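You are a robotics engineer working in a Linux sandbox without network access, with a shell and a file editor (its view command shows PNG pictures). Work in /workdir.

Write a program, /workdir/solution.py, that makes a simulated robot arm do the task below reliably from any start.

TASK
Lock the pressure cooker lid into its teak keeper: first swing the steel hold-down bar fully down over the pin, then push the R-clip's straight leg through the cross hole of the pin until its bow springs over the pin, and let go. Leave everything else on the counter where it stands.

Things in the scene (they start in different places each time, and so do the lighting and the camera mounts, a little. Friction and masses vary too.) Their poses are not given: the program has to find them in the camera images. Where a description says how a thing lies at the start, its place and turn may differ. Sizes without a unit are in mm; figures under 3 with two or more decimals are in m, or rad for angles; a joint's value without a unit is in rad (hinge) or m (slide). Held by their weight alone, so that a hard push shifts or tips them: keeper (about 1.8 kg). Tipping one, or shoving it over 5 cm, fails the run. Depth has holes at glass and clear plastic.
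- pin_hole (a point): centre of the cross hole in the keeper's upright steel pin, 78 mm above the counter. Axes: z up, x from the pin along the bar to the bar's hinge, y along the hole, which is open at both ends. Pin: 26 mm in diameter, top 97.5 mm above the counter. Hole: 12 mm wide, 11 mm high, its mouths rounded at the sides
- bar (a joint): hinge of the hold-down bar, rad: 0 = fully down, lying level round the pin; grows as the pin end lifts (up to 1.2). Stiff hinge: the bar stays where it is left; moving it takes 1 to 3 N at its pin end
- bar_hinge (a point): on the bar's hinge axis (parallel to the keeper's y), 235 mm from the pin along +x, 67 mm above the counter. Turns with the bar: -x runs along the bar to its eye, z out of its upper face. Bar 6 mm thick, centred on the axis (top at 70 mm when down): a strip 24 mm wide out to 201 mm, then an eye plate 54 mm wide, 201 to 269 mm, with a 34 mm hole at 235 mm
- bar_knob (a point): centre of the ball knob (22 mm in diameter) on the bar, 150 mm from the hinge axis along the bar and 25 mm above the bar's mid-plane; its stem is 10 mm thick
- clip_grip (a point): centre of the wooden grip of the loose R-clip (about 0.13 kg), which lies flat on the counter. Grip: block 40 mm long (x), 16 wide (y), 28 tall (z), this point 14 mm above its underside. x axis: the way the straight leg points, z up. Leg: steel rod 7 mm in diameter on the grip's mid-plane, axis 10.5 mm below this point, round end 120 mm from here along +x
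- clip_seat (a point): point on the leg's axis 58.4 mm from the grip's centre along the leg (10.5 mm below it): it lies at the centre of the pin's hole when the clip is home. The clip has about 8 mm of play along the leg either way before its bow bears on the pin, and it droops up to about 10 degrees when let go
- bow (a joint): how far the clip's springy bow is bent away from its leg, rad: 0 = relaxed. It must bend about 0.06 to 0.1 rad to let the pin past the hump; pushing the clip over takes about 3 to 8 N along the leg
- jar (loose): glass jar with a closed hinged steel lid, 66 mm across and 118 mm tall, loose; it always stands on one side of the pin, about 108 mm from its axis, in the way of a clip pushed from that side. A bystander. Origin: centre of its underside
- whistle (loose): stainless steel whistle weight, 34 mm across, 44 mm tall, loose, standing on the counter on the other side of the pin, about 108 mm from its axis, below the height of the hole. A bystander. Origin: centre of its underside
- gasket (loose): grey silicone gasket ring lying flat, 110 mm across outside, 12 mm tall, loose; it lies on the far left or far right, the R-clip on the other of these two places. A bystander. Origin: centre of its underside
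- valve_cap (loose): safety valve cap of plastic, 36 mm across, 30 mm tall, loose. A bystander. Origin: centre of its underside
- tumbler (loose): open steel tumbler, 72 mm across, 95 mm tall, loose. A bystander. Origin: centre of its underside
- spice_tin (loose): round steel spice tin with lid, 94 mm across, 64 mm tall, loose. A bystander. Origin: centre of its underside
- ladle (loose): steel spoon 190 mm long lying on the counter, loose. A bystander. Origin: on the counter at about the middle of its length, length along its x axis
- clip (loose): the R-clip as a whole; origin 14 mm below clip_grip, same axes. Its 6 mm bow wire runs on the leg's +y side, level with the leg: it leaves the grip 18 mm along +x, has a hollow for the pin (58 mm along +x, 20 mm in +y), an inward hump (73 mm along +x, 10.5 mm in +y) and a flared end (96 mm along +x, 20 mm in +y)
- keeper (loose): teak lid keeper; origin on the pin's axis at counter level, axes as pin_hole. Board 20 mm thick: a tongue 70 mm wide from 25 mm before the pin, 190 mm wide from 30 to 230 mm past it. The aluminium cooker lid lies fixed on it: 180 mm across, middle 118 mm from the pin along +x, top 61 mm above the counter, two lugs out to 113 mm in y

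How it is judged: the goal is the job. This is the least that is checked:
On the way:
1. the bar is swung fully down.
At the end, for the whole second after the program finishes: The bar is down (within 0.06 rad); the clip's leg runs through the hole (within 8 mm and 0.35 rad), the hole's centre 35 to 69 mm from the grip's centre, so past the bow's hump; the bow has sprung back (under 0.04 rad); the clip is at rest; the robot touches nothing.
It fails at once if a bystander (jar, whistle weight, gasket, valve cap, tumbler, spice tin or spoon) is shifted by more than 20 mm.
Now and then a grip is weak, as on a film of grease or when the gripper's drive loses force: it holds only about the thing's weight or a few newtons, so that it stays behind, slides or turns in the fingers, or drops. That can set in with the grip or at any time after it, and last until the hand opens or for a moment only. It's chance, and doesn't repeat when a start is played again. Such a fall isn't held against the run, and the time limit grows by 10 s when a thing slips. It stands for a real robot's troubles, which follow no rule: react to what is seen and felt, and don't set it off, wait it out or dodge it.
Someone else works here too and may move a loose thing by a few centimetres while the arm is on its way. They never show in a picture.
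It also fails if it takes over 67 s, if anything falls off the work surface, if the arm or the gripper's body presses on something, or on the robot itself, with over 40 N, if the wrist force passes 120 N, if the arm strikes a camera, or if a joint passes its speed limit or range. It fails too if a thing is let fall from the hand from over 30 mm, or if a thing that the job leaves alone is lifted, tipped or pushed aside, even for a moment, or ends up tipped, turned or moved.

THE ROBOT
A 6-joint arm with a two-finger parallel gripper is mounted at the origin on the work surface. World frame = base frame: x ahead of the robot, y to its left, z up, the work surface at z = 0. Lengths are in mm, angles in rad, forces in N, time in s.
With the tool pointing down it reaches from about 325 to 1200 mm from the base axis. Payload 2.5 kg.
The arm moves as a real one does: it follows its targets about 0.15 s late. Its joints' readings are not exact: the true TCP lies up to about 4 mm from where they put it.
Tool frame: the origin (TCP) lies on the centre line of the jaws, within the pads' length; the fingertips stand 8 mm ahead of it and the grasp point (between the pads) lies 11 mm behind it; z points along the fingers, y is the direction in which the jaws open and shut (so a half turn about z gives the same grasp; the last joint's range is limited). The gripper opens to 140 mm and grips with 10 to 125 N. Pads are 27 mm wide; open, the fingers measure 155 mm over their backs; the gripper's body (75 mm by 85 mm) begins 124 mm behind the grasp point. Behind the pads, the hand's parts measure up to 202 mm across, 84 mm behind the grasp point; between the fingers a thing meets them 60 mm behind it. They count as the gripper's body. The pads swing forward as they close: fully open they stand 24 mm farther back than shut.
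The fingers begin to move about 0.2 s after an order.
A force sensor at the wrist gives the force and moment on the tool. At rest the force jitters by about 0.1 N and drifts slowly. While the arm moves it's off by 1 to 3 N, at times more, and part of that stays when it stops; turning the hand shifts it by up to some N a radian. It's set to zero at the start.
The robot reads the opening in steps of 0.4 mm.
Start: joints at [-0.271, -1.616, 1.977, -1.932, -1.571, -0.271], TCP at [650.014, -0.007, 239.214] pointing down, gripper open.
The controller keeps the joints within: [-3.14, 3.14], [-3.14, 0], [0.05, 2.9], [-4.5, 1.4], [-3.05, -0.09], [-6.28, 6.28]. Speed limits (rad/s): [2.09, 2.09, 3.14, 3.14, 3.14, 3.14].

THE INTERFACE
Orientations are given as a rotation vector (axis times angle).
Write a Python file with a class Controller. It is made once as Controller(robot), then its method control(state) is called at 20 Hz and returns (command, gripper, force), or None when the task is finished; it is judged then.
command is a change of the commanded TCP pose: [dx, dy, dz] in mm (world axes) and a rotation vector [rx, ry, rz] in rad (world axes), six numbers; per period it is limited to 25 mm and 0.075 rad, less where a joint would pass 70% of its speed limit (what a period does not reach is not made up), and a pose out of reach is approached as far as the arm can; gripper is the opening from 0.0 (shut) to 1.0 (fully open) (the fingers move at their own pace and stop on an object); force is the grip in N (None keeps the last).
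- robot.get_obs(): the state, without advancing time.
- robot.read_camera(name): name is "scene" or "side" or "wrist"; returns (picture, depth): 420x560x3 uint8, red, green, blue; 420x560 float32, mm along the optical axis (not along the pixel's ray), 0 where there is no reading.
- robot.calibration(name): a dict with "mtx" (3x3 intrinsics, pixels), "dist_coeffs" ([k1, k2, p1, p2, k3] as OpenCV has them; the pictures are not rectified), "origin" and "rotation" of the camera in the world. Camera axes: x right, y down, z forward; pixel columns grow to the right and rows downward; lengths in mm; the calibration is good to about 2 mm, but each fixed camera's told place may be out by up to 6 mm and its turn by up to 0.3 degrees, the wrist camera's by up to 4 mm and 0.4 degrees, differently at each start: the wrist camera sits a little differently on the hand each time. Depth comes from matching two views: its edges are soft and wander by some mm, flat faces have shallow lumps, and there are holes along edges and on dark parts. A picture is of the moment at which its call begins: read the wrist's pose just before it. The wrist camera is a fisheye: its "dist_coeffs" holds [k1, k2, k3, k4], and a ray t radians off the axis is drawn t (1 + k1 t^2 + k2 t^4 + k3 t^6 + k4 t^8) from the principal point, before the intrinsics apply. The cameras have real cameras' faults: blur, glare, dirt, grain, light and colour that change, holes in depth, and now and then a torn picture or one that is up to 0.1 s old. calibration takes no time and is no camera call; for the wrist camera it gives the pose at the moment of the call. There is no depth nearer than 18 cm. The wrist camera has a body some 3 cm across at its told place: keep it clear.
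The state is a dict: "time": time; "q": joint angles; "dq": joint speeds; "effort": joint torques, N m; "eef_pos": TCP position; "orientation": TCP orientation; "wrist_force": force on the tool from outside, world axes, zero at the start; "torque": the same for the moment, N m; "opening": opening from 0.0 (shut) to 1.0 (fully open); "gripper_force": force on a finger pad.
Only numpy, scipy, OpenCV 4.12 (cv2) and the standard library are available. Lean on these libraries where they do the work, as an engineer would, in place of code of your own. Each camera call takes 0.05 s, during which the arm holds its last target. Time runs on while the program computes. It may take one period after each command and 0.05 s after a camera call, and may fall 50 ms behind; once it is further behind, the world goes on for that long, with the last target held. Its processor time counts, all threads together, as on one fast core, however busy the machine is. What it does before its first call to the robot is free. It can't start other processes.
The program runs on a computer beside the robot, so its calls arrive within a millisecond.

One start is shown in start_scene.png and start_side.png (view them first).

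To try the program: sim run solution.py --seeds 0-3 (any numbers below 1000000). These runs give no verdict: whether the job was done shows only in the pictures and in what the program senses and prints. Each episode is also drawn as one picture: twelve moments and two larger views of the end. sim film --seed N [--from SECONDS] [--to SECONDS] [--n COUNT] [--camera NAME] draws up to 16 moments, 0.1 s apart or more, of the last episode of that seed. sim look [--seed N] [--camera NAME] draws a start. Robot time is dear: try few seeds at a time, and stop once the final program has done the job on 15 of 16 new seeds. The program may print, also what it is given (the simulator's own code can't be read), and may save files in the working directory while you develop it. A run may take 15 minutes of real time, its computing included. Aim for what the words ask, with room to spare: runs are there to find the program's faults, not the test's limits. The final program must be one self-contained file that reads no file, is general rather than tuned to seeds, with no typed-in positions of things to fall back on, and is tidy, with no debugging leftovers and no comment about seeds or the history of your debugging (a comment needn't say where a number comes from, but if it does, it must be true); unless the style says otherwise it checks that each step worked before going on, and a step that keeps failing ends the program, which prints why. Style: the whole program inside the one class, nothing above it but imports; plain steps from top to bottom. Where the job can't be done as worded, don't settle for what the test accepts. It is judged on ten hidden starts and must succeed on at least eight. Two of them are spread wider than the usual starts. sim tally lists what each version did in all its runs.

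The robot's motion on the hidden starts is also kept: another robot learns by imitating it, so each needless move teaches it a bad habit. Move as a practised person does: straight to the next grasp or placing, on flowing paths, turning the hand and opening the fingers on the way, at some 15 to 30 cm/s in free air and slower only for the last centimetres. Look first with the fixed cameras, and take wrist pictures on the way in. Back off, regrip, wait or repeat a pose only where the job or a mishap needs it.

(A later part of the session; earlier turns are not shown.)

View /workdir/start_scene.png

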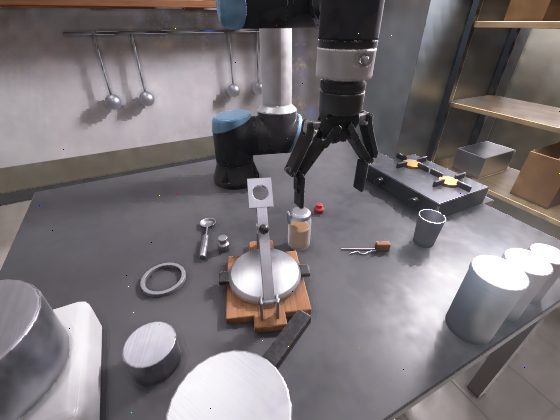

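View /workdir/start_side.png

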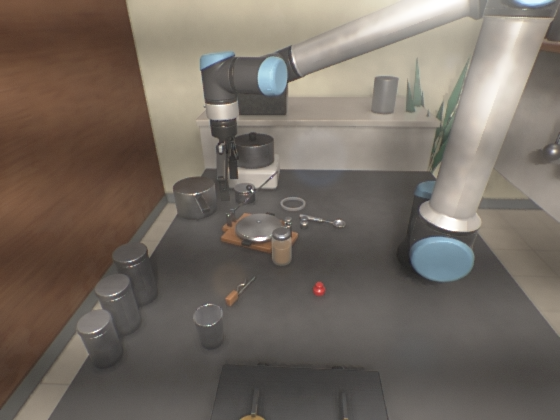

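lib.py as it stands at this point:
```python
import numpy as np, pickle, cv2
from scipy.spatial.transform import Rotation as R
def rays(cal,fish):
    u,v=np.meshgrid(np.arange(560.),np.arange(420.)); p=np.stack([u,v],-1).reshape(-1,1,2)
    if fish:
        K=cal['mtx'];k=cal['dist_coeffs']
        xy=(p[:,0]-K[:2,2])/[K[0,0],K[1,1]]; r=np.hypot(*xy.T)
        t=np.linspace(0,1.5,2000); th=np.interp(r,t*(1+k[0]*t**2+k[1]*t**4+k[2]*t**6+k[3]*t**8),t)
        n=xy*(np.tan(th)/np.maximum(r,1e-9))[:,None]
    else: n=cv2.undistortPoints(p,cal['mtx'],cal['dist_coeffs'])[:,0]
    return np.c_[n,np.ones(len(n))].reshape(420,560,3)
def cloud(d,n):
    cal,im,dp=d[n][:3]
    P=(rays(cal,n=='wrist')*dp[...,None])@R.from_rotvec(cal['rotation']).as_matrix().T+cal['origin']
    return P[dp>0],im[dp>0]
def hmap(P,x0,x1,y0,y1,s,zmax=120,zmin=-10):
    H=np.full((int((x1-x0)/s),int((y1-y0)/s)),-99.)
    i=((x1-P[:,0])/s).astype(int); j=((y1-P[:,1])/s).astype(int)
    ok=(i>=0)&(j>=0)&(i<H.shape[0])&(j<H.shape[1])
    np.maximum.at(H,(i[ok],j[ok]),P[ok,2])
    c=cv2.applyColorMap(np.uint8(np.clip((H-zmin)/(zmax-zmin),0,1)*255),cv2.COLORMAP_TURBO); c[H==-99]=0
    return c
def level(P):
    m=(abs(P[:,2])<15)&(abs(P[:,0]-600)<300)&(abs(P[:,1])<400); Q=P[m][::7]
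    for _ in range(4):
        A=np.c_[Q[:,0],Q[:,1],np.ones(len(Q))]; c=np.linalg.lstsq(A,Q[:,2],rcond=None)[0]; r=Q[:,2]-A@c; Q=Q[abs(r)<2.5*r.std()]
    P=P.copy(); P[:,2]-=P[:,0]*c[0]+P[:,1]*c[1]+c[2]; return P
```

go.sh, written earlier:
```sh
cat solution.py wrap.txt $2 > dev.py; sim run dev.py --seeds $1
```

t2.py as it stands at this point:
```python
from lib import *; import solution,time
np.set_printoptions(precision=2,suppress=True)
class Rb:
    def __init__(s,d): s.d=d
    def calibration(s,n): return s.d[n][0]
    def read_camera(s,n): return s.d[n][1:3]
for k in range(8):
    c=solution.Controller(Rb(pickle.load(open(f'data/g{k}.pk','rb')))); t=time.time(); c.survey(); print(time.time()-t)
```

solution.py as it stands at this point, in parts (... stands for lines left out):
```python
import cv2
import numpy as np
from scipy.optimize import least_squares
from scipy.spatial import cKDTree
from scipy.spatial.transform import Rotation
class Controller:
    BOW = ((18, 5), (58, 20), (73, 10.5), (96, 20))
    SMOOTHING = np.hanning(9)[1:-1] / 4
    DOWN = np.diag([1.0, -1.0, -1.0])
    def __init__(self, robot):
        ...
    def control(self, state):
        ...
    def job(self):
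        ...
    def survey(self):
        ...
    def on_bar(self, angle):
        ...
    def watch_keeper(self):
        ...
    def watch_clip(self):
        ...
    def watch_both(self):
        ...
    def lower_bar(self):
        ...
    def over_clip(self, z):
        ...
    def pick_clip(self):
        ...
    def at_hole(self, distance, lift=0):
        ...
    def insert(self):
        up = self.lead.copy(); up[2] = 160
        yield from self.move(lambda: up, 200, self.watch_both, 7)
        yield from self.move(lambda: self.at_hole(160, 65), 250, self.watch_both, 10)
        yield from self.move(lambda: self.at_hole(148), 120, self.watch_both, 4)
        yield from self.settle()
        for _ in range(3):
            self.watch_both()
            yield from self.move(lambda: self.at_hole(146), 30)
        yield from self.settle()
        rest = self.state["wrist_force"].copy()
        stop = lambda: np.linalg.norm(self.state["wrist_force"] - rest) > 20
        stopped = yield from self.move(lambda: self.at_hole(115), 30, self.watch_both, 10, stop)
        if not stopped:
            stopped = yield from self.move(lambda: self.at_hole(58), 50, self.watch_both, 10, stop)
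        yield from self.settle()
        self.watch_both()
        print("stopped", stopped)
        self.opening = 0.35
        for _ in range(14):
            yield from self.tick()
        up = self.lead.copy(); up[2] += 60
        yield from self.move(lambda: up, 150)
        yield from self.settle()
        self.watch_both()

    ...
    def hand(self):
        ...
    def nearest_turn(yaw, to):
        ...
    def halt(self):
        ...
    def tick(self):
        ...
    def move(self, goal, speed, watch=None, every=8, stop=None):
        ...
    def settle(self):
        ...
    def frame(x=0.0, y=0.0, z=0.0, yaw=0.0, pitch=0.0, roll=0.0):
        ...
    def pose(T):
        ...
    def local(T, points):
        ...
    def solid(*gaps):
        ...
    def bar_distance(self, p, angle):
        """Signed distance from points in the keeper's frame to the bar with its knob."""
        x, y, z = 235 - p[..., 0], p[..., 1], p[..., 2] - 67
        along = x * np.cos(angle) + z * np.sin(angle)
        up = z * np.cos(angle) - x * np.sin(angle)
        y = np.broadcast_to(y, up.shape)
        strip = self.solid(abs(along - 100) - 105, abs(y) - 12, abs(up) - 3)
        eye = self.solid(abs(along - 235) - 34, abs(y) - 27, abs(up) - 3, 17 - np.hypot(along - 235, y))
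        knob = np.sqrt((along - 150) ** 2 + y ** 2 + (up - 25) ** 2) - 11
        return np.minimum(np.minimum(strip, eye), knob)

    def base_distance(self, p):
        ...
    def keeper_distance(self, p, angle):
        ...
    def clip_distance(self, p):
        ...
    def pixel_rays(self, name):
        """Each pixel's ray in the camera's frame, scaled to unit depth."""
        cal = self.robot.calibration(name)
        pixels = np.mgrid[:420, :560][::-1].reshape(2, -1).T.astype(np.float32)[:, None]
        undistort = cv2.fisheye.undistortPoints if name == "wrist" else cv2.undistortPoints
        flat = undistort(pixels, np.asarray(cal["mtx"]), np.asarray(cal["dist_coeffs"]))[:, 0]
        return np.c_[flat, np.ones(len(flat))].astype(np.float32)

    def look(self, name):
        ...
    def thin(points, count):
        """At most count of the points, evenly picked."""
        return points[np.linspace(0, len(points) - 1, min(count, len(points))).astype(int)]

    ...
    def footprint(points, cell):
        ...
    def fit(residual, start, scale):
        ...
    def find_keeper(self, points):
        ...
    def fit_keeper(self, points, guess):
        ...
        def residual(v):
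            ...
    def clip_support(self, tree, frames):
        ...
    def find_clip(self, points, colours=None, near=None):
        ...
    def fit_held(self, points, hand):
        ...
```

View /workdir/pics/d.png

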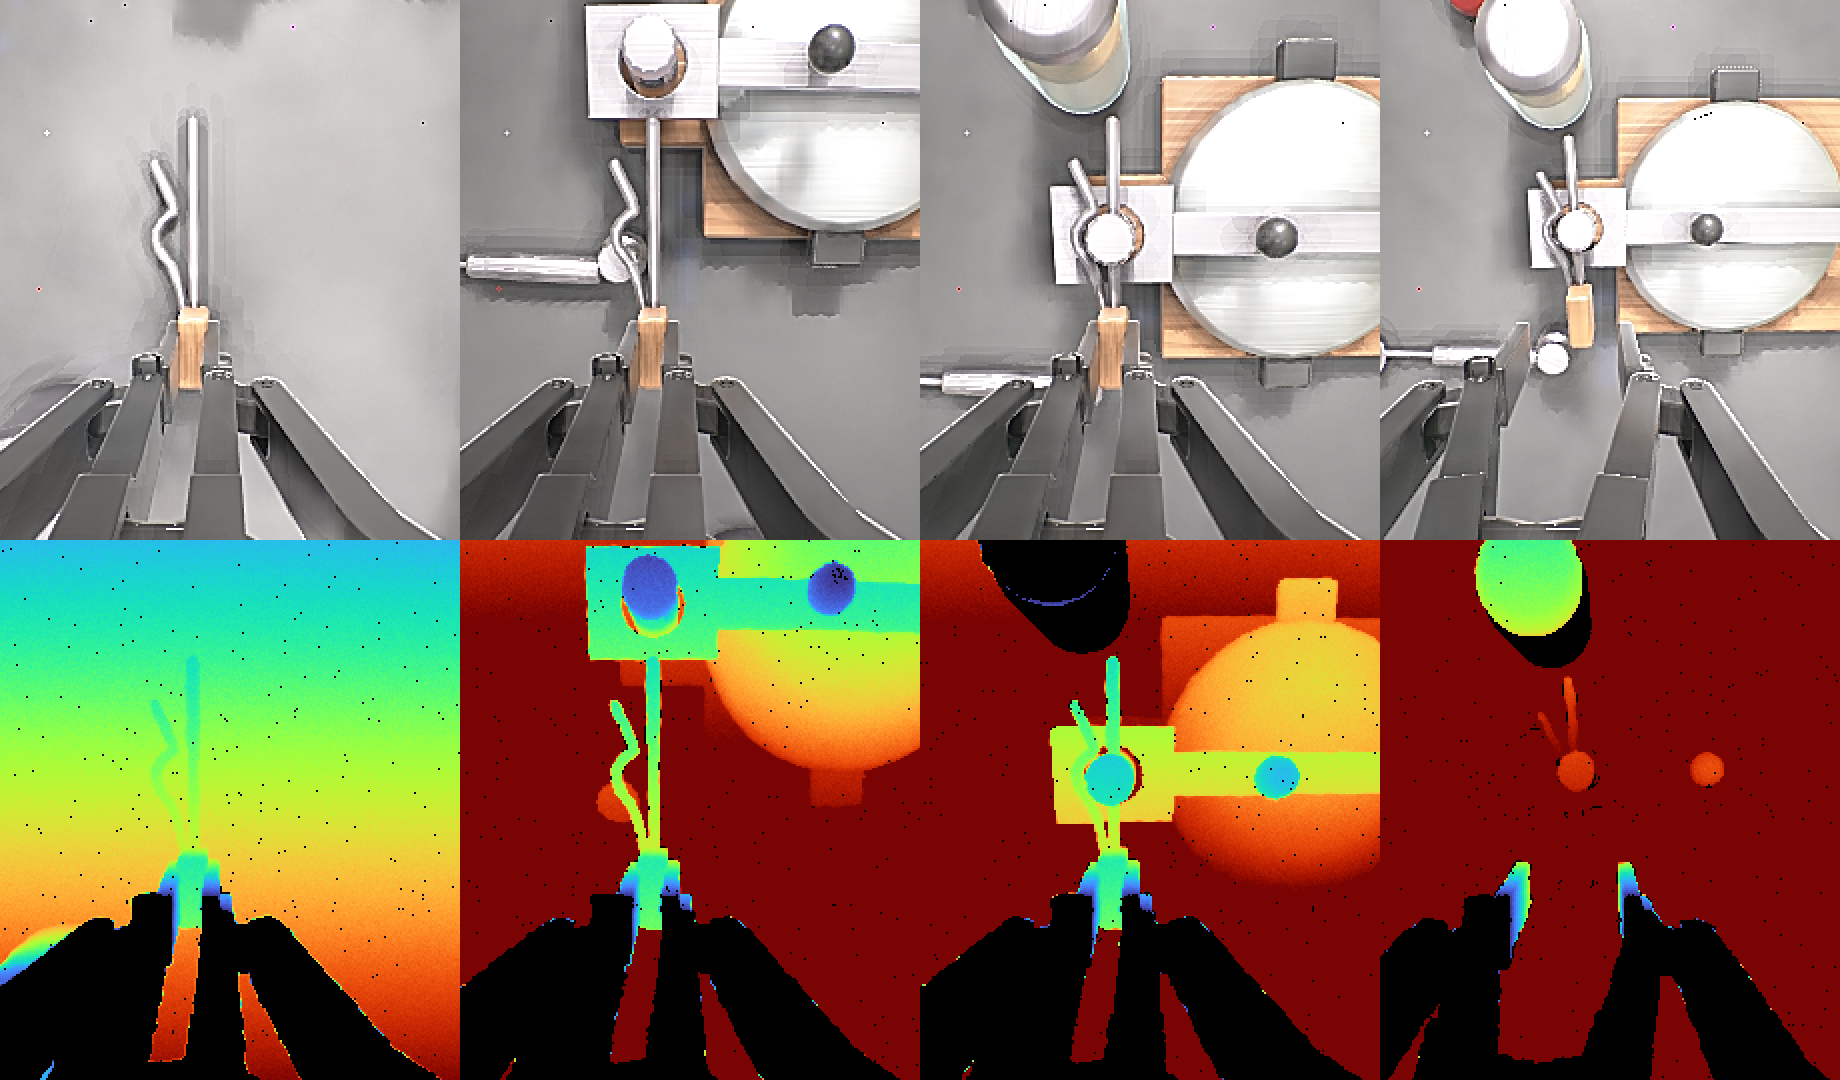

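```bash
cd /workdir; cat > t3.py <<'E'
from lib import *; import solution
np.set_printoptions(precision=2,suppress=True)
log,fr=pickle.load(open('data/r7310.pk','rb'))
c=solution.Controller.__new__(solution.Controller); A=[]
for n,cal,im,dp,st in fr:
    if n=='wrist' and 7.6<st['time']<10.5:
        P,_=cloud({'wrist':(cal,im,dp)},'wrist')
        H=np.eye(4);H[:3,:3]=R.from_rotvec(st['orientation']).as_matrix()@c.DOWN;H[:3,3]=st['eef_pos']
        p=c.local(H@c.frame(-.28,1.05,-10.7,-.002),P); A.append(p[(abs(p[:,0]-50)<80)&(abs(p[:,1])<30)&(p[:,2]>-2)&(p[:,2]<40)])
p=np.vstack(A)
for x in range(20,102,4):
    m=(abs(p[:,0]-x)<1)&(p[:,1]>4)&(p[:,2]<6)&(p[:,2]>1.5); l=(abs(p[:,0]-x)<1)&(abs(p[:,1])<4)&(p[:,2]<6)&(p[:,2]>1.5)
    if m.any(): print(x,np.median(p[m,1:],0),np.median(p[l,1:],0))
cv2.imwrite('pics/d.png',cv2.resize(hmap(p,-30,130,-30,30,.7,40,-2),None,fx=4,fy=4,interpolation=0))
print(p[:,0].max(), np.percentile(p[(abs(p[:,1])<5)&(abs(p[:,0])<15),2],[10,50,90]))
E
python3 t3.py
```

```text
20 [6.24 3.49] [-0.38  3.86]
24 [6.43 2.77] [-0.27  2.81]
28 [7.45 2.65] [-0.37  3.45]
32 [8.48 2.74] [0.64 3.06]
36 [9.48 3.14] [-0.43  3.4 ]
40 [10.49  2.66] [0.48 3.24]
44 [12.58  2.64] [-0.57  3.26]
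48 [15.61  2.76] [0.42 3.29]
52 [17.8   2.61] [0.36 3.  ]
56 [19.71  2.72] [0.32 3.04]
60 [19.63  3.28] [0.3  3.39]
64 [19.44  2.83] [0.25 3.28]
68 [16.09  2.72] [0.18 3.  ]
72 [11.73  2.91] [-0.85  3.22]
76 [10.75  2.75] [0.08 3.11]
80 [12.68  2.76] [0.04 3.15]
84 [14.12  2.93] [-0.03  3.2 ]
88 [16.42  2.66] [-0.05  3.11]
92 [18.35  2.87] [-0.13  3.24]
96 [19.38  2.72] [-0.15  3.04]
119.60533303471023 [24.04 24.87 25.84]
```

```bash
cd /workdir; cat > solution.py <<'E'
import cv2
import numpy as np
from scipy.optimize import least_squares
from scipy.spatial import cKDTree
from scipy.spatial.transform import Rotation


class Controller:
    """Presses the hold-down bar down, then pushes the R-clip through the pin from the side away from the jar.

    Keeper and clip are found by fitting their shapes to the depth pictures. The wrist camera sees the
    held clip and the pin in the same picture, so the arm's and the cameras' errors drop out of their fit.

    A pose is (x, y, z, yaw, pitch, roll); a frame is its 4x4 transform. The hand's frame has its origin
    at the TCP, z away from the fingertips and x towards the wrist camera. The clip's frame has its origin
    on the leg's axis under the grip's centre.
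    """

    BOW = ((18, 5.5), (40, 10.5), (54, 19.5), (63, 20), (74, 10.5), (96, 20))  # the wire's centre line
    HOME = 57                 # from the grip's centre to the pin when the clip is pushed home
    TCP_OVER_LEG = 12.5       # keeps the fingertips 8 mm off the counter at the grasp
    CLEAR = 145               # TCP height at which the fingertips pass over the jar
    AJAR = 0.3                # opening that goes round the grip
    GRIP = 60.0
    PERIOD = 0.05
    TURN_STEP = 0.07          # largest turn of the hand in a period
    BLEND = np.hanning(9)[1:-1] / 4  # weights that round off the path's corners, starts and stops
    TIME_LIMIT = 65

    def __init__(self, robot):
        self.robot = robot
        self.rays = {name: self.pixel_rays(name) for name in ("scene", "side", "wrist")}
        self.opening, self.force = 1.0, self.GRIP
        self.sent = np.zeros(6)
        self.sent = self.hand()
        self.halt()
        self.held = None          # the clip's frame in the hand's, while it is held
        self.doubted = None       # a sighting of the keeper that a second one has yet to confirm
        self.steps = self.job()

    def control(self, state):
        self.state = state
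        try:
            if state["time"] > self.TIME_LIMIT:
                raise RuntimeError("out of time")
            return next(self.steps, None)
        except RuntimeError as reason:
            print(f"Gave up: {reason}.")
            return None

    # ----------------------------------------------------------------- the job

    def job(self):
        self.survey()

        for _ in range(3):
            if (yield from self.lower_bar()):
                break
        else:
            raise RuntimeError("the bar does not go down")

        for _ in range(6):
            if self.clip is None:
                yield from self.search_clip()
            threaded = self.clip_depth() is not None
            if not (yield from self.grasp_clip(threaded)):
                continue
            if not threaded and not ((yield from self.carry_clip()) and (yield from self.thread_clip())):
                yield from self.put_clip_down()
                continue
            yield from self.push_clip()
            if (yield from self.let_go_and_check()):
                print("The bar is down and the clip is home.")
                return
        raise RuntimeError("the clip does not go home")

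    def survey(self):
        """Find the keeper, the jar's side of the pin and the clip with the fixed cameras."""
        for _ in range(4):
            scene, side = self.look("scene"), self.look("side")
            points, colours = np.vstack([scene[0], side[0]]), np.vstack([scene[1], side[1]])
            self.keeper, self.bar_angle, agreement = self.fit_keeper(scene[0], self.find_keeper(points))
            p = self.local(self.keeper, points)
            jar = (abs(p[:, 0]) < 60) & (abs(abs(p[:, 1]) - 108) < 60) & (abs(p[:, 2] - 105) < 25)
            votes = np.sign(p[jar, 1]).sum()
            if agreement > 0.8 and abs(votes) > 20:
                break
        else:
            raise RuntimeError("the keeper and the jar are not to be seen")
        self.jar_side = np.sign(votes)
        self.jar = points[jar & (p[:, 1] * votes > 0), :2].mean(0)
        self.clip = self.first_place = self.find_clip(points, colours)
        self.counter_points = points

    def lower_bar(self):
        """Press the bar down along its arc with the shut fingertips. True if it is then seen to be down."""
        self.watch_keeper()

        # The hand must get to the bar's upper side; where the bar stands in the way it goes over its end.
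        tips = np.array([(x, y, -8, 1) for x in (-14, 14) for y in (-78, 78)]) @ self.frame(*self.lead).T
        x, _, z = self.local(self.keeper, tips[:, :3]).T
        cos, sin = np.cos(self.bar_angle), np.sin(self.bar_angle)
        to_upper_side = (12 - ((z - 67) * cos + (x - 235) * sin).min()) / cos
        to_over_end = 67 + 269 * sin + 20 - z.min()
        if min(to_upper_side, to_over_end) > 0:
            height = self.lead[2] + min(to_upper_side, to_over_end)
            yield from self.rise(height)
            if to_over_end < to_upper_side:
                self.opening = 0.0
                yield from self.move(lambda: self.at_height(self.on_bar(self.bar_angle + 0.15), height), 200)

        self.opening = 0.0
        yield from self.move(lambda: self.on_bar(self.bar_angle + 0.15), 200, self.watch_keeper, 10)
        yield from self.wait(lambda: self.state["opening"] < 0.25, 1.5)
        for angle in np.linspace(self.bar_angle + 0.1, 0.035, 8):
            if (yield from self.move(lambda: self.on_bar(angle), 130, stop=lambda: self.state["wrist_force"][2] > 14)):
                break
        else:
            yield from self.move(lambda: self.on_bar(-0.05), 13, stop=lambda: self.state["wrist_force"][2] > 7)

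        yield from self.rise(self.CLEAR)
        self.watch_keeper()
        return self.bar_angle < 0.015

    def search_clip(self):
        """Look for the clip with every camera, however it lies; failing that, from above the pin."""
        for attempt in range(3):
            for name in ("wrist", "scene", "side"):
                points, colours, _ = self.look(name)
                self.clip = self.find_clip(points, colours, tumbled=True)
                if self.clip is not None:
                    return
            lookout = np.r_[self.keeper[:2, 3] - 90 * attempt, 260, self.lead[3], 0, 0]
            yield from self.rise(self.CLEAR)
            yield from self.move(lambda: lookout, 250)
            yield from self.settle()
        raise RuntimeError("the clip is not to be seen")

    def grasp_clip(self, threaded):
        """Take the clip by its grip, the leg in view of the wrist camera. True if the fingers hold it."""
        self.opening, self.force = self.AJAR, self.GRIP
        self.misses = 0
        if np.linalg.norm((self.at_grip() - self.lead)[:2]) > 40:
            yield from self.rise(self.CLEAR)
            yield from self.move(lambda: self.at_height(self.at_grip(), self.CLEAR - 10), 280, self.watch_clip, 12)
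        yield from self.move(lambda: self.at_grip(45), 170, self.watch_clip, 5)
        rest = self.state["wrist_force"][2]
        blocked = yield from self.move(self.at_grip, 80, self.watch_clip, 4,
                                       lambda: self.misses > 2 or self.state["wrist_force"][2] > rest + 10)
        if not blocked:
            yield from self.settle(1.5)
            aimed = self.clip
            self.watch_clip()
            blocked = self.misses > 2 or np.linalg.norm((self.clip - aimed)[:2, 3]) > 8
        if not blocked:
            self.opening = 0.0
            yield from self.wait(lambda: self.state["gripper_force"] > self.GRIP / 2, 0.8)
            if self.fingers_hold():
                self.held = np.linalg.inv(self.frame(*self.hand())) @ self.clip
                upside_down = self.held[2, 2] < 0
                x, _, z, _, pitch, _ = self.pose(self.held)
                self.held = self.grasped = self.frame(x, 0, z, 0, pitch, np.pi * upside_down)
                self.misses = 0
                return True
        print("The grasp failed.")
        yield from self.open_and_rise()
        return False

    def carry_clip(self):
        """Bring the leg's tip in line with the hole, just short of the pin. False if the clip slips."""
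        start, end = self.lead[:2].copy(), self.at_hole(170)[:2]
        passing = np.linalg.norm(np.linspace(start, end, 20) - self.jar, axis=1).min()
        height = self.CLEAR + 15 if passing < 180 else self.CLEAR - 15
        lifted = self.at_height(self.lead, height)
        for goal, speed, every in ((lambda: lifted, 200, 6),
                                   (lambda: self.at_height(self.at_hole(175), height), 260, 8),
                                   (lambda: self.at_hole(170), 150, 6),
                                   (lambda: self.at_hole(140), 50, 4)):
            if (yield from self.move(goal, speed, self.watch_held, every, self.slipped)):
                return False
        for _ in range(12):
            if self.aim_error < 1.2:
                return True
            yield from self.move(lambda: self.at_hole(140), 50)
            yield from self.wait(self.slipped, 0.1)
            self.watch_held()
            if self.slipped():
                return False
        print("The leg does not come in line with the hole.")
        return False

    def thread_clip(self):
        """Feed the leg into the hole. If it meets the pin instead, draw back, look and aim again."""
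        for _ in range(3):
            rest = self.state["wrist_force"].copy()
            inside = self.at_hole(105)
            stopped = yield from self.move(lambda: inside, 50, self.watch_held, 7, lambda: self.slipped()
                                           or np.linalg.norm(self.state["wrist_force"] - rest) > 6)
            if not stopped:
                return True
            print("The leg did not go in.")
            back = self.lead - np.r_[self.frame(0, 0, 0, self.lead[3])[:3, 0] * 25, 0, 0, 0]
            yield from self.move(lambda: back, 60)
            for _ in range(2):
                yield from self.settle()
                self.watch_held()
                if self.slipped():
                    return False
                yield from self.move(lambda: self.at_hole(140), 50)
        return False

    def push_clip(self):
        """Push until the pin lies in the bow's hollow, or the clip sticks or slides in the fingers."""
        rest = self.state["wrist_force"].copy()
        for _ in range(2):
            home, held = self.at_hole(self.HOME), self.held
            stopped = yield from self.move(
                lambda: home, 60, self.watch_held, 7,
                lambda: self.slipped() or np.linalg.norm((self.held - held)[:3, 3]) > 6
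                or np.linalg.norm(self.state["wrist_force"] - rest) > 20)
            yield from self.settle(1.5)
            self.watch_held()
            if stopped or self.slipped() or np.linalg.norm((self.at_hole(self.HOME) - home)[:3]) < 4:
                return

    def let_go_and_check(self):
        """Let go, rise and look. True if the clip is home on a bar that is down."""
        yield from self.open_and_rise()
        depth = self.clip_depth()
        if self.bar_angle > 0.05:
            raise RuntimeError("the bar has lifted again")
        return depth is not None and 45 < depth < 64

    def put_clip_down(self):
        """Lay a clip that has slipped on a free patch of counter, to be grasped afresh."""
        print("The clip has slipped." if self.slipped() else "Putting the clip down to start again.")
        yield from self.settle()
        self.watch_held()
        if self.state["opening"] > 0.04 and not self.misses:
            hand = self.frame(*self.lead)
            x, y, yaw = self.free_patch(hand @ self.held)
            hang = 120 * max(0, -self.held[2, 0]) - self.held[2, 3]
            over = np.r_[x, y, self.lead[2], yaw, 0, 0]
            if np.linalg.norm((over - self.lead)[:2]) > 30:
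                over[2] = max(over[2], 130 + hang)
                yield from self.rise(over[2])
            yield from self.move(lambda: over, 200, self.watch_held, 8, lambda: self.state["opening"] < 0.04)

            # A clip that hangs is stood on its tip and swung down about it, turning between the eased fingers.
            tip = (self.frame(*over) @ self.held @ [116.5, 0, 0, 1])[:2]
            ahead = np.array([np.cos(yaw), np.sin(yaw)])
            reach = self.held @ [116.5, 0, 0, 1]
            length, slope = np.hypot(reach[0], reach[2]), np.arctan2(-reach[2], reach[0])
            rest = self.state["wrist_force"][2]
            for step, angle in enumerate(np.linspace(max(slope, 0.11), 0.11, 6)):
                goal = np.r_[tip - ahead * length * np.cos(angle), 3.5 + length * np.sin(angle), yaw, 0, 0]
                if (yield from self.move(lambda: goal, 100, stop=lambda: self.state["opening"] < 0.04
                                         or self.state["wrist_force"][2] > rest + 20)):
                    break
                self.force = 10.0
            yield from self.settle(1.5)
            self.held = self.frame(0, 0, -self.TCP_OVER_LEG)
        yield from self.open_and_rise()

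    def open_and_rise(self):
        """Open the fingers, lift them clear and see where the clip lies; it is None if it is not there."""
        if self.held is not None:
            self.clip, self.held = self.frame(*self.hand()) @ self.held, None
        self.opening = self.AJAR
        yield from self.wait(lambda: self.state["opening"] > self.AJAR - 0.05, 0.8)
        clear = np.r_[self.lead[:2], self.lead[2] + 45, self.lead[3], 0, 0]
        yield from self.move(lambda: clear, 150)
        yield from self.settle(3)
        for self.misses in range(3):
            self.watch_clip()
            if not self.misses:
                return
        self.clip = None

    # ------------------------------------------------------- poses for the hand

    def on_bar(self, angle):
        """The fingertips' edge on the bar's upper face between knob and eye, with the bar at this angle."""
        x = 235 - 203 * np.cos(angle) + 3 * np.sin(angle) + 13.5
        z = 67 + 203 * np.sin(angle) + 3 * np.cos(angle) + 8
        place = self.keeper @ [x, 0, 0, 1]
        return np.r_[place[:2], z, self.pose(self.keeper)[3], 0, 0]

    def at_grip(self, lift=0):
        """The fingers round the clip's grip, or this much above."""
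        x, y, z, _ = self.clip @ [0, 0, 10.5, 1]
        return np.r_[x, y, max(z + 2, 3.5 + self.TCP_OVER_LEG) + lift, self.pose(self.clip)[3], 0, 0]

    def at_hole(self, distance):
        """The held clip's leg on the hole's axis, its grip's centre this far from the pin."""
        roll = np.pi * (self.held[2, 2] < 0)
        clip = self.keeper @ self.frame(0, -self.jar_side * distance, 78, self.jar_side * np.pi / 2, 0, roll)
        return self.pose(clip @ np.linalg.inv(self.held))

    @staticmethod
    def at_height(pose, height):
        return np.r_[pose[:2], height, pose[3:]]

    def free_patch(self, clip):
        """The nearest (x, y, yaw) with room to lay the clip: where it first lay, or any bare counter."""
        points, cell = self.counter_points, 12
        bare = cv2.morphologyEx(self.footprint(points[points[:, 2] < 9], cell)[0], cv2.MORPH_CLOSE, np.ones((3, 3)))
        bare[self.footprint(points[(points[:, 2] > 9) & (points[:, 2] < 200)], cell)[0] > 0] = 0
        room = cv2.distanceTransform(bare, cv2.DIST_L2, 5) * cell
        yaw = self.lead[3]
        spots = (np.argwhere(room > 105) + 0.5) * cell - 1200 - 45 * np.array([np.cos(yaw), np.sin(yaw)])
        spots = np.c_[spots, np.full(len(spots), yaw)][abs(np.hypot(*spots.T) - 600) < 220]
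        if self.first_place is not None:
            spots = np.vstack([spots, self.pose(self.first_place)[[0, 1, 3]]])
        if not len(spots):
            raise RuntimeError("there is no room to put the clip down")
        return spots[np.linalg.norm(spots[:, :2] - clip[:2, 3], axis=1).argmin()]

    # ------------------------------------------------------------------- checks

    def fingers_hold(self):
        return 0.06 < self.state["opening"] < 0.14

    def slipped(self):
        """True if the clip has left the fingers, or turned or slid in them by more than the hand can make up."""
        shift = np.linalg.norm((self.held - self.grasped)[:3, 3])
        turn = abs(self.held[2, 0] - self.grasped[2, 0])
        return not self.fingers_hold() or self.misses > 1 or shift > 12 or turn > 0.2

    def clip_depth(self):
        """How far the grip's centre is from the pin if the leg runs through the hole, else None."""
        if self.clip is None:
            return None
        x, y, z = self.local(self.clip, (self.keeper @ [0, 0, 78, 1])[:3])
        return x if 20 < x < 115 and np.hypot(y, z) < 6 else None

    def watch_keeper(self):
        """Take a wrist picture and bring the keeper up to date; gives the picture's points and levelling."""
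        points, colours, counter = self.look("wrist")
        keeper, angle, agreement = self.fit_keeper(points, np.linalg.inv(counter) @ self.keeper)
        if agreement < 0.88:
            keeper, angle, agreement = self.fit_keeper(points, self.find_keeper(points))
        self.sighting = None
        if agreement >= 0.88:
            # A late picture from a moving camera shows the keeper shifted, so a jump must be seen twice.
            self.sighting = keeper = counter @ keeper
            self.bar_angle = angle
            known = [frame for frame in (self.keeper, self.doubted) if frame is not None]
            resting = abs(self.state["dq"]).max() < 0.01
            if resting or min(np.linalg.norm((keeper - frame)[:3, 3]) for frame in known) < 4:
                self.keeper, self.doubted = keeper, None
            else:
                self.doubted = keeper
        return points, colours, counter

    def watch_clip(self):
        """Bring the loose clip up to date from a wrist picture."""
        points, colours, counter = self.watch_keeper()
        clip = self.find_clip(points, colours, self.clip)
        self.misses = self.misses + 1 if clip is None else 0
        if clip is not None:
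            self.clip = clip

    def watch_held(self):
        """Bring the held clip up to date from a wrist picture, and see how well its tip is aimed."""
        hand = self.frame(*self.hand())
        points, _, counter = self.watch_keeper()
        held = self.find_held(points, np.linalg.inv(counter) @ hand)
        self.misses = self.misses + 1 if held is None else 0
        self.aim_error = np.inf
        if held is not None:
            self.held = held
            if self.sighting is self.keeper:
                x, _, z = self.local(self.keeper, (hand @ held @ [120, 0, 0, 1])[:3])
                self.aim_error = np.hypot(x, z - 78)

    # ------------------------------------------------------------------ motion

    def hand(self):
        """The hand's measured pose, its yaw counted on through whole turns."""
        state = self.robot.get_obs()
        frame = np.eye(4)
        frame[:3, :3] = Rotation.from_rotvec(state["orientation"]).as_matrix() * [1, -1, -1]
        frame[:3, 3] = state["eef_pos"]
        pose = self.pose(frame)
        pose[3] = self.sent[3] + self.wrap(pose[3] - self.sent[3])
        return pose

    @staticmethod
    def wrap(angle):
        return (angle + np.pi) % (2 * np.pi) - np.pi

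    def halt(self):
        """Drop what is left of the path and hold the hand where it is."""
        self.lead = self.hand()
        self.trail = [self.lead] * len(self.BLEND)

    def tick(self):
        """One period: the command follows the lead pose, blended over its last few places."""
        self.trail = self.trail[1:] + [self.lead]
        target = self.BLEND @ np.array(self.trail)
        step = target - self.sent
        target = self.sent + step / max(1, np.linalg.norm(step[:3]) / 24, np.linalg.norm(step[3:]) / 0.074)
        turn = Rotation.from_matrix(self.frame(*target)[:3, :3] @ self.frame(*self.sent)[:3, :3].T)
        command = np.r_[target[:3] - self.sent[:3], turn.as_rotvec()]
        self.sent = target
        yield command, self.opening, self.force

    def move(self, goal, speed, watch=None, every=1, stop=None):
        """Run the lead pose straight to goal(), calling watch() every few periods. True if stop() halted it.

        The hand is still under way on return, so that one move flows into the next.
        """
        count, periods = 0, np.inf
        while periods > 1:
            count += 1
            if watch and count % every == 0:
                watch()
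            if stop and stop():
                self.halt()
                return True
            target = goal()
            gap = target - self.lead
            gap[3] = self.wrap(gap[3])
            last_joint = np.arctan2(target[1], target[0]) - 0.27 - (self.lead[3] + gap[3])
            if abs(last_joint) > 5.9:
                gap[3] += 2 * np.pi * np.sign(last_joint)
            periods = max(np.linalg.norm(gap[:3]) / (speed * self.PERIOD), np.linalg.norm(gap[3:]) / self.TURN_STEP, 1)
            self.lead = self.lead + gap / periods
            yield from self.tick()
        return False

    def rise(self, height):
        if self.lead[2] < height:
            above = self.at_height(self.lead, height)
            yield from self.move(lambda: above, 200)

    def wait(self, done, seconds):
        for _ in range(round(seconds / self.PERIOD)):
            if done():
                return
            yield from self.tick()

    def settle(self, within=0.7):
        yield from self.wait(lambda: np.linalg.norm(self.state["eef_pos"] - self.lead[:3]) < within
                             and np.allclose(self.trail[3], self.lead), 1.0)

    # -------------------------------------------------------------- perception

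    def pixel_rays(self, name):
        """Each pixel's ray in the camera's frame, scaled to unit depth."""
        cal = self.robot.calibration(name)
        pixels = np.mgrid[:420, :560][::-1].reshape(2, -1).T.astype(np.float32)[:, None]
        undistort = cv2.fisheye.undistortPoints if name == "wrist" else cv2.undistortPoints
        flat = undistort(pixels, np.asarray(cal["mtx"]), np.asarray(cal["dist_coeffs"]))[:, 0]
        return np.c_[flat, np.ones(len(flat))].astype(np.float32)

    def look(self, name):
        """A picture as points levelled on the counter, their colours, and the counter's frame as seen."""
        cal = self.robot.calibration(name)
        picture, depth = self.robot.read_camera(name)
        eye = np.asarray(cal["origin"], np.float32)
        turn = Rotation.from_rotvec(cal["rotation"]).as_matrix().astype(np.float32)
        points = (self.rays[name] * depth.reshape(-1, 1)) @ turn.T + eye
        keep = (depth.ravel() > 0) & (abs(points[:, 2] - 150) < 190) & (np.hypot(points[:, 0], points[:, 1]) < 1200)
        points, colours = points[keep], picture.reshape(-1, 3)[keep]

        sample = points[::23].astype(float)
        counts, edges = np.histogram(sample[:, 2], 20, (-40, 40))
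        plane = np.array([0, 0, edges[counts.argmax()] + 2])
        rows = np.c_[sample[:, :2], np.ones(len(sample))]
        for band in (8, 5, 3):
            on = abs(sample[:, 2] - rows @ plane) < band
            plane = np.linalg.lstsq(rows[on], sample[on, 2], rcond=None)[0]
        drop = plane @ [eye[0], eye[1], 1] - eye[2]
        counter = self.frame(*eye, 0, -plane[0], plane[1]) @ self.frame(-eye[0], -eye[1], drop)
        return self.local(counter.astype(np.float32), points), colours, counter

    def find_keeper(self, points):
        """The keeper's rough frame: the lid is the only wide disc at its height, and the board gives the turn."""
        z = points[:, 2]
        lid_high = self.footprint(points[(z > 38) & (z < 60)], 8)[0]
        lower = self.footprint(points[z < 28], 8)[0]
        disc = cv2.getStructuringElement(cv2.MORPH_ELLIPSE, (21, 21)).astype(np.float32)
        score = cv2.filter2D(lid_high.astype(np.float32) - lower, -1, disc)
        lid = (np.array(np.unravel_index(score.argmax(), score.shape)) + 0.5) * 8 - 1200

        radius = np.hypot(*(points[:, :2] - lid).T)
        board = self.thin(points[(radius > 95) & (radius < 155) & (z < 28)], 700)
        frames = [self.frame(*lid, 0, yaw) @ self.frame(-118) for yaw in np.arange(0, 2 * np.pi, 0.1)]
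        p = np.array([self.local(frame, board) for frame in frames])
        miss = np.minimum(abs(np.minimum(self.base_distance(p), p[..., 2])), 8)
        return frames[miss.sum(1).argmin()]

    def fit_keeper(self, points, guess):
        """The keeper's frame near a guess, the bar's angle, and the share of points there that agree."""
        guess = self.frame(*self.pose(guess) * [1, 1, 0, 1, 0, 0])
        p = self.local(guess.astype(np.float32), points)
        p = p[(abs(p[:, 0] - 117) < 160) & (abs(p[:, 1]) < 125)]
        strip = self.thin(p[(abs(p[:, 1]) < 20) & (p[:, 0] > 30) & (p[:, 0] < 215) & (p[:, 2] > 63)], 400)
        angles = np.arange(0, 1.25, 0.025)
        angle = angles[np.minimum(abs(self.bar_distance(strip, angles[:, None])), 8).sum(1).argmin()]

        p = self.thin(p, 10000)
        clip_room = (abs(p[:, 0]) < 30) & (abs(p[:, 2] - 79) < 7) & (np.hypot(p[:, 0], p[:, 1]) > 14)
        p = self.thin(p[(self.keeper_distance(p, angle) < 10) & ~clip_room], 2500)
        if len(p) < 300 or (p[:, 2] > 35).mean() < 0.2:
            return guess, angle, 0.0

        def residual(v):
            moved = self.local(self.frame(v[0], v[1], 0, v[2]), p)
            return np.minimum(self.keeper_distance(moved, angle + v[3]), moved[:, 2])

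        v = self.fit(residual, [1, 1, 0.01, 0.01])
        return guess @ self.frame(v[0], v[1], 0, v[2]), angle + v[3], np.mean(abs(residual(v)) < 3)

    def loose_things(self, points):
        """Which points belong neither to the counter nor to the keeper."""
        loose = points[:, 2] > 4
        seen = self.keeper if getattr(self, "sighting", None) is None else self.sighting
        p = self.local(self.frame(*self.pose(seen) * [1, 1, 0, 1, 0, 0]).astype(np.float32), points)
        over = loose & (abs(p[:, 0] - 117) < 165) & (abs(p[:, 1]) < 125)
        loose[over] = self.keeper_distance(p[over], self.bar_angle) > 3.5
        return loose

    def find_clip(self, points, colours, guess=None, tumbled=False):
        """The loose clip's frame, or None. It is sought near the guess, or else at every wooden patch."""
        keep = points[:, 2] < 135
        if guess is not None:
            keep &= np.hypot(*(points[:, :2] - guess[:2, 3]).T) < 220
        keep[keep] = self.loose_things(points[keep])
        points, (red, green, blue) = points[keep], colours[keep].T.astype(float)
        if len(points) < 20:
            return None
        tree = cKDTree(points, balanced_tree=False)
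        best, score = (None, 0) if guess is None else self.fit_clip(tree, guess)
        if score > 0.7:
            return best

        seeds = (red - blue > 0.2 * red) & (green - blue > 0.15 * (red - blue)) & (red > 1.1 * green)
        if guess is not None:
            seeds = (seeds | (abs(points[:, 2] - 27) < 6)) & (np.hypot(*(points[:, :2] - guess[:2, 3]).T) < 100)
        seeds = points[seeds & (points[:, 2] > (10 if tumbled else 20))]
        view, index = self.footprint(seeds, 6)
        labels = cv2.connectedComponents(view)[1][index[:, 0], index[:, 1]]
        blobs = [seeds[labels == label] for label in np.unique(labels)]
        blobs = [blob for blob in blobs if len(blob) > 5 and np.ptp(blob, axis=0).max() < 65]

        tilts = [(0, 0)]
        if tumbled:
            tilts = [(pitch, roll) for pitch in np.arange(-0.6, 0.61, 0.15) for roll in np.arange(4) * np.pi / 2]
        turns = Rotation.from_euler("ZYX", [(yaw, *tilt) for yaw in np.arange(0, 2 * np.pi, 0.08) for tilt in tilts])
        frames = np.tile(np.eye(4), (len(turns), 1, 1))
        frames[:, :3, :3] = turns.as_matrix()
        for blob in sorted(blobs, key=len)[::-1][:4]:
            depth = 7 * abs(frames[:, 2, 2]) + 7
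            frames[:, :3, 3] = np.r_[blob[:, :2].mean(0), np.percentile(blob[:, 2], 75)] - 10.5 * frames[:, :3, 2]
            frames[:, 2, 3] -= depth
            for start in np.argsort(-self.wire_support(tree, frames))[:3 if tumbled else 1]:
                clip, quality = self.fit_clip(tree, frames[start])
                if quality > score:
                    best, score = clip, quality
            if score > 0.8:
                break
        return best if score > 0.55 else None

    def find_held(self, points, hand):
        """The clip's frame in the hand's, or None. It may have slid or swung between the pads."""
        p = self.local(hand.astype(np.float32), points)
        keep = (abs(p[:, 1]) < 35) & (np.hypot(p[:, 0], p[:, 2]) < 150) & ((abs(p[:, 0]) > 17) | (p[:, 2] < -12))
        keep[keep] = self.loose_things(points[keep])
        if keep.sum() < 30:
            return None
        tree = cKDTree(p[keep], balanced_tree=False)
        held, score = self.fit_clip(tree, self.held, 5)
        if score < 0.7:
            roll = np.pi * (self.grasped[2, 2] < 0)
            frames = np.array([self.frame(0, 0, 0, 0, pitch) @ self.frame(x, 0, self.grasped[2, 3] + z, 0, 0, roll)
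                               for pitch in np.arange(-0.4, 1.9, 0.05) for x in (-18, -6, 6, 18) for z in (0, -8)])
            again = self.fit_clip(tree, frames[self.wire_support(tree, frames).argmax()], 5)
            held, score = max((held, score), again, key=lambda result: result[1])
        return held if score > 0.5 else None

    def fit_clip(self, tree, guess, freedoms=6):
        """The clip's frame near a guess, with a score from 0 to 1. With five freedoms its roll is kept."""
        p = self.local(guess, tree.data)
        p = self.thin(p[(abs(p[:, 0] - 50) < 82) & (abs(p[:, 1] - 7) < 25) & (abs(p[:, 2] - 10) < 24)], 3000)
        p = self.thin(p[self.clip_distance(p) < 8], 800)
        if len(p) < 20:
            return guess, 0.0

        def residual(v):
            return self.clip_distance(self.local(self.frame(*v), p))

        v = self.fit(residual, [1, 1, 1, 0.01, 0.01, 0.05][:freedoms])
        clip = guess @ self.frame(*v)
        return clip, self.wire_support(tree, clip[None])[0] * np.mean(abs(residual(v)) < 3)

    def wire_support(self, tree, frames):
        """For each of these clip frames, the share of its leg and bow that has points on it."""
        leg = [(x, 0, 0) for x in range(28, 120, 8)]
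        bow = [(x, np.interp(x, *zip(*self.BOW)), 0) for x in range(40, 97, 8)]
        marks = np.array(leg + bow) @ frames[:, :3, :3].transpose(0, 2, 1) + frames[:, None, :3, 3]
        return np.clip((8 - tree.query(marks, distance_upper_bound=8)[0]) / 4, 0, 1).mean(1)

    @staticmethod
    def fit(residual, scale):
        """The small correction, of about this scale, that fits best; stray points count for little."""
        return least_squares(residual, np.zeros(len(scale)), loss="cauchy", f_scale=1.5, x_scale=np.multiply(scale, 3),
                             ftol=1e-3, max_nfev=12).x

    @staticmethod
    def thin(points, count):
        """At most count of the points, evenly picked."""
        return points[np.linspace(0, len(points) - 1, min(count, len(points))).astype(int)]

    @staticmethod
    def footprint(points, cell):
        """A top view of the arm's reach, 1 where there are points, and each point's cell in it."""
        size = 2400 // cell + 1
        view = np.zeros((size, size), np.uint8)
        index = ((points[:, :2] + 1200) / cell).astype(int).clip(0, size - 1)
        view[index[:, 0], index[:, 1]] = 1
        return view, index

    # ---------------------------------------------------------------- geometry

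    @staticmethod
    def frame(x=0.0, y=0.0, z=0.0, yaw=0.0, pitch=0.0, roll=0.0):
        frame = np.eye(4)
        frame[:3, :3] = Rotation.from_euler("ZYX", [yaw, pitch, roll]).as_matrix()
        frame[:3, 3] = x, y, z
        return frame

    @staticmethod
    def pose(frame):
        return np.r_[frame[:3, 3], Rotation.from_matrix(frame[:3, :3]).as_euler("ZYX")]

    @staticmethod
    def local(frame, points):
        """Points as seen from the frame."""
        return (points - frame[:3, 3]) @ frame[:3, :3]

    @staticmethod
    def solid(*gaps):
        """Signed distance to a solid, from the signed distances to its faces."""
        gaps = np.array(np.broadcast_arrays(*gaps))
        return np.sqrt((np.maximum(gaps, 0) ** 2).sum(0)) + np.minimum(gaps.max(0), 0)

    def bar_distance(self, p, angle):
        """Signed distance from points in the keeper's frame to the bar with its knob."""
        x, y, z = 235 - p[..., 0], p[..., 1], p[..., 2] - 67
        along = x * np.cos(angle) + z * np.sin(angle)
        up = z * np.cos(angle) - x * np.sin(angle)
        strip = self.solid(abs(along - 100) - 105, abs(y) - 12, abs(up) - 3)
        eye = self.solid(abs(along - 235) - 34, abs(y) - 27, abs(up) - 3, 17 - np.hypot(along - 235, y))
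        knob = np.sqrt((along - 150) ** 2 + y ** 2 + (up - 25) ** 2) - 11
        return np.min([strip, eye, knob], axis=0)

    def base_distance(self, p):
        """Signed distance from points in the keeper's frame to its board, tongue, lugs, lid and pin."""
        x, y, z = p[..., 0], p[..., 1], p[..., 2]
        radius = np.hypot(x - 118, y)
        dome = np.interp(radius, [0, 18, 50, 83, 90], [57, 56, 53, 42, 38])
        return np.min([self.solid(abs(x - 130) - 100, abs(y) - 95, z - 20),
                       self.solid(abs(x - 117.5) - 142.5, abs(y) - 35, z - 20),
                       self.solid(abs(x - 118) - 18, abs(y) - 113, abs(z - 30) - 6),
                       self.solid(radius - 90, z - dome),
                       self.solid(np.hypot(x, y) - 13, z - 97.5)], axis=0)

    def keeper_distance(self, p, angle):
        return np.minimum(self.base_distance(p), self.bar_distance(p, angle))

    def clip_distance(self, p):
        """Signed distance from points in the clip's frame to its grip, leg and bow."""
        x, y, z = p.T
        parts = [self.solid(abs(x) - 20, abs(y) - 8, abs(z - 10.5) - 14),
                 np.sqrt((x - np.clip(x, 0, 116.5)) ** 2 + y ** 2 + z ** 2) - 3.5]
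        for (x0, y0), (x1, y1) in zip(self.BOW, self.BOW[1:]):
            dx, dy = x1 - x0, y1 - y0
            s = np.clip(((x - x0) * dx + (y - y0) * dy) / (dx * dx + dy * dy), 0, 1)
            parts.append(np.sqrt((x - x0 - s * dx) ** 2 + (y - y0 - s * dy) ** 2 + z ** 2) - 3)
        return np.min(parts, axis=0)
E
python3 - <<'E'
s=open('solution.py').read()
s=s.replace("""        for self.misses in range(3):
            self.watch_clip()""","""        for _ in range(3):
            self.watch_clip()""")
s=s.replace('''self.keeper if getattr(self, "sighting", None) is None else self.sighting''','self.keeper if self.sighting is None else self.sighting')
s=s.replace("""        self.doubted = None       #""","""        self.misses = 0           # pictures in a row that did not show the clip
        self.aim_error = np.inf   # of the leg's tip from the hole's axis, in the last picture
        self.sighting = None      # the keeper's frame in the last picture
        self.doubted = None       #""")
open('solution.py','w').write(s)
E
cat > wrap.txt <<'E'


import pickle, os, time as _t
np.set_printoptions(precision=3, suppress=True, linewidth=200)
_Base = Controller
class _Rb:
    def __init__(s, r): s.r=r; s.frames=[]
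    def __getattr__(s, n): return getattr(s.r, n)
    def read_camera(s, n):
        cal=s.r.calibration(n); st=s.r.get_obs(); im,dp=s.r.read_camera(n); s.frames.append((n,cal,im,dp,st)); return im,dp
class Controller(_Base):
    def __init__(s, r):
        s.log=[]; s.txt=[]; s.phase=''; super().__init__(_Rb(r))
        for n in 'lower_bar search_clip grasp_clip carry_clip thread_clip push_clip let_go_and_check put_clip_down'.split():
            def w(*a,n=n,f=getattr(s,n)):
                s.phase=n; s.t0=s.state['time']; s.say('>>',n,*a); s.seq.append('%s@%.1f'%(n.split('_')[0],s.t0)); r=yield from f(*a); s.say('<<',n,r); return r
            setattr(s,n,w)
        s.seq=[]
    def say(s,*a): s.txt.append('%.2f '%s.state['time']+' '.join(str(x) for x in a))
    def fit_keeper(s,p,g):
        r=super().fit_keeper(p,g); s.say('  K',s.pose(r[0])[[0,1,3]],'%.3f %.2f'%r[1:]); return r
    def fit_clip(s,t,g,f=6):
        r=super().fit_clip(t,g,f); s.say('     fit',f,s.pose(r[0]),'%.2f'%r[1]); return r
    def watch_held(s):
        super().watch_held(); s.say('     aim %.2f'%s.aim_error,s.state['wrist_force'].round(1),'%.1f'%s.state['gripper_force'])
    def tamper(s,out): return out
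    def control(s, st):
        try: out=super().control(st)
        except Exception:
            import traceback; print(traceback.format_exc()); out=None
        if out is not None: out=s.tamper(out)
        s.log.append((st,out,s.sent.copy()))
        if out is None:
            tag='%d'%(s.robot.frames[0][1]['origin'][0]*100%100000)
            print('tag',tag,'t %.1f'%st['time'],' '.join(s.seq),'depth',s.clip_depth(),'bar %.3f'%s.bar_angle, 'pics',len(s.robot.frames))
            open(f'data/r{tag}.txt','w').write('\n'.join(s.txt)+'\n')
            pickle.dump((s.log,s.robot.frames),open(f'data/r{tag}.pk','wb')); return None
        return out
E
cat > t2.py <<'E'
from lib import *; import solution,time
np.set_printoptions(precision=2,suppress=True)
class Rb:
    def __init__(s,d): s.d=d
    def get_obs(s): return s.d['st']
    def calibration(s,n): return s.d[n][0]
    def read_camera(s,n): return s.d[n][1:3]
class C(solution.Controller):
    def fit_clip(s,*a):
        r=super().fit_clip(*a); print('   ',s.pose(r[0]),round(r[1],2)); return r
for k in range(8):
    c=C(Rb(pickle.load(open(f'data/g{k}.pk','rb')))); t=time.time(); c.survey(); print(time.time()-t,c.pose(c.keeper),c.jar_side,c.jar)
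E
OMP_NUM_THREADS=1 python3 t2.py
```

```text
    [ 657.1  -176.87   27.65    1.3     0.15    0.14] 0.37
    [511.49 263.8    3.03   0.21  -0.     0.02] 0.84
0.10349440574645996 [ 430.   -111.79    0.     -0.28    0.      0.  ] -1.0 [ 390.12 -208.59]
    [ 627.05 -346.57    2.87    1.8    -0.     -0.02] 0.95
0.08220148086547852 [459.38 -23.51   0.     0.06   0.     0.  ] 1.0 [438.61  91.46]
    [343.06 590.82  59.15  -2.85  -0.12   0.08] 0.53
    [ 500.82 -177.77    2.8    -1.56    0.      0.05] 0.88
0.0990293025970459 [520.01  49.21   0.    -0.34   0.     0.  ] 1.0 [547.15 158.78]
    [396.69 374.9    2.02   0.15  -0.01   0.03] 0.94
0.0890815258026123 [446.76 107.86   0.     0.31   0.     0.  ] -1.0 [465.07   3.58]
    [731.22   8.24  31.62  -2.26   0.07   0.02] 0.13
    [ 577.47 -192.92    3.11   -2.2    -0.      0.04] 0.93
0.08993959426879883 [497.71  56.68   0.    -0.19   0.     0.  ] -1.0 [462.23 -40.95]
    [437.85 358.84   2.52   0.17  -0.     0.05] 0.9
0.08931136131286621 [512.61 133.17   0.    -0.15   0.     0.  ] 1.0 [506.97 240.89]
    [542.64 125.48  93.16  -2.13  -0.03  -0.12] 0.08
    [454.34 309.3    2.5   -1.44  -0.01   0.05] 0.89
0.10274982452392578 [537.31  -0.13   0.    -0.29   0.     0.  ] 1.0 [552.9  115.58]
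    [ 661.66 -201.94    3.12   -2.83    0.      0.01] 0.87
0.08765459060668945 [510.57 -30.98   0.    -0.08   0.     0.  ] -1.0 [ 485.37 -134.53]
```

```bash
cd /workdir; python3 - <<'E'
s=open('solution.py').read()
s=s.replace("[0] * np.mean(abs(residual(v)) < 3)\n","[0] * np.mean(abs(residual(v)) < 3.5) ** 2\n")
s=s.replace("seeds = points[seeds & (points[:, 2] > (10 if tumbled else 20))]","seeds = points[seeds & (points[:, 2] > 10 if tumbled else abs(points[:, 2] - 28) < 8)]")
open('solution.py','w').write(s)
E
OMP_NUM_THREADS=1 python3 t2.py; bash go.sh 0-2;  bash go.sh 4-6
```

```text
    [511.49 263.8    3.03   0.21  -0.     0.02] 0.79
    [ 653.   -174.86   15.13    0.36    0.05   -0.23] 0.17
    [ 648.44 -119.34    0.91    0.27   -0.06    0.03] 0.26
    [447.47 -91.21  10.06   2.01   0.03  -0.14] 0.24
0.13556241989135742 [ 430.   -111.79    0.     -0.28    0.      0.  ] -1.0 [ 390.12 -208.59]
    [ 627.05 -346.57    2.87    1.8    -0.     -0.02] 0.92
0.09566450119018555 [459.38 -23.51   0.     0.06   0.     0.  ] 1.0 [438.61  91.46]
    [ 500.82 -177.77    2.8    -1.56    0.      0.05] 0.82
0.09485888481140137 [520.01  49.21   0.    -0.34   0.     0.  ] 1.0 [547.15 158.78]
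    [396.69 374.9    2.02   0.15  -0.01   0.03] 0.92
0.0965280532836914 [446.76 107.86   0.     0.31   0.     0.  ] -1.0 [465.07   3.58]
    [ 577.47 -192.92    3.11   -2.2    -0.      0.04] 0.9
0.09485983848571777 [497.71  56.68   0.    -0.19   0.     0.  ] -1.0 [462.23 -40.95]
    [437.85 358.84   2.52   0.17  -0.     0.05] 0.84
0.09510922431945801 [512.61 133.17   0.    -0.15   0.     0.  ] 1.0 [506.97 240.89]
    [454.34 309.3    2.5   -1.44  -0.01   0.05] 0.85
0.09383893013000488 [537.31  -0.13   0.    -0.29   0.     0.  ] 1.0 [552.9  115.58]
    [ 661.66 -201.94    3.12   -2.83    0.      0.01] 0.8
    [526.36  -5.02   8.12   2.39  -0.01  -0.23] 0.22
    [677.22  50.01  11.25   2.69   0.05  -0.07] 0.33
    [576.73  48.94   8.92  -2.76   0.    -0.03] 0.44
0.14194583892822266 [510.57 -30.98   0.    -0.08   0.     0.  ] -1.0 [ 485.37 -134.53]
seed 0: ran (15.61 s, 0.11 s of it while the program computed)
  peaks (forces smoothed over 0.04 s; joint_speed as a share of its limit): {'wrist_N': 23.87, 'joint_speed': 0.44}
  printed:
    The bar is down and the clip is home.
    tag 5457 t 14.3 lower@0.1 grasp@4.1 carry@7.1 thread@11.2 push@12.0 let@13.3 depth 59.56518388901802 bar -0.000 pics 27
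seed 1: ran (14.45 s, 0.2 s of it while the program computed)
  peaks (forces smoothed over 0.04 s; joint_speed as a share of its limit): {'wrist_N': 24.78, 'joint_speed': 0.38}
  printed:
    The bar is down and the clip is home.
    tag 5736 t 13.0 lower@0.1 grasp@3.6 carry@6.7 thread@9.9 push@10.8 let@12.0 depth 58.15296392612285 bar -0.001 pics 26
seed 2: ran (15.76 s, 0.16 s of it while the program computed)
  peaks (forces smoothed over 0.04 s; joint_speed as a share of its limit): {'wrist_N': 28.66, 'joint_speed': 0.36}; upsets: ['clip was moved 19 mm at 5.2 s']
  printed:
    The bar is down and the clip is home.
    tag 7387 t 14.4 lower@0.1 grasp@4.0 carry@7.6 thread@11.3 push@12.2 let@13.4 depth 57.7590713281823 bar 0.000 pics 29
seed 0 drawn, picture: /workdir/pics/film_12_0.png
seed 1 drawn, picture: /workdir/pics/film_12_1.png
seed 2 drawn, picture: /workdir/pics/film_12_2.png
3 run
seed 4: ran (15.97 s, 0.12 s of it while the program computed)
  peaks (forces smoothed over 0.04 s; joint_speed as a share of its limit): {'wrist_N': 21.78, 'joint_speed': 0.61}
  printed:
    The bar is down and the clip is home.
    tag 7067 t 14.6 lower@0.1 grasp@3.7 carry@7.1 thread@11.5 push@12.4 let@13.6 depth 58.757092705546604 bar 0.001 pics 28
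seed 5: ran (14.87 s, 0.17 s of it while the program computed)
  peaks (forces smoothed over 0.04 s; joint_speed as a share of its limit): {'wrist_N': 25.96, 'joint_speed': 0.43}
  printed:
    The bar is down and the clip is home.
    tag 6090 t 13.4 lower@0.1 grasp@3.4 carry@6.4 thread@10.4 push@11.2 let@12.4 depth 59.85868142691549 bar -0.000 pics 27
seed 6: ran (16.67 s, 0.12 s of it while the program computed)
  peaks (forces smoothed over 0.04 s; joint_speed as a share of its limit): {'wrist_N': 24.09, 'joint_speed': 0.42}
  printed:
    The bar is down and the clip is home.
    tag 5623 t 15.3 lower@0.1 grasp@4.2 carry@8.4 thread@12.2 push@13.1 let@14.3 depth 57.6145906945575 bar -0.000 pics 27
seed 4 drawn, picture: /workdir/pics/film_15_4.png
seed 5 drawn, picture: /workdir/pics/film_15_5.png
seed 6 drawn, picture: /workdir/pics/film_15_6.png
3 run
```

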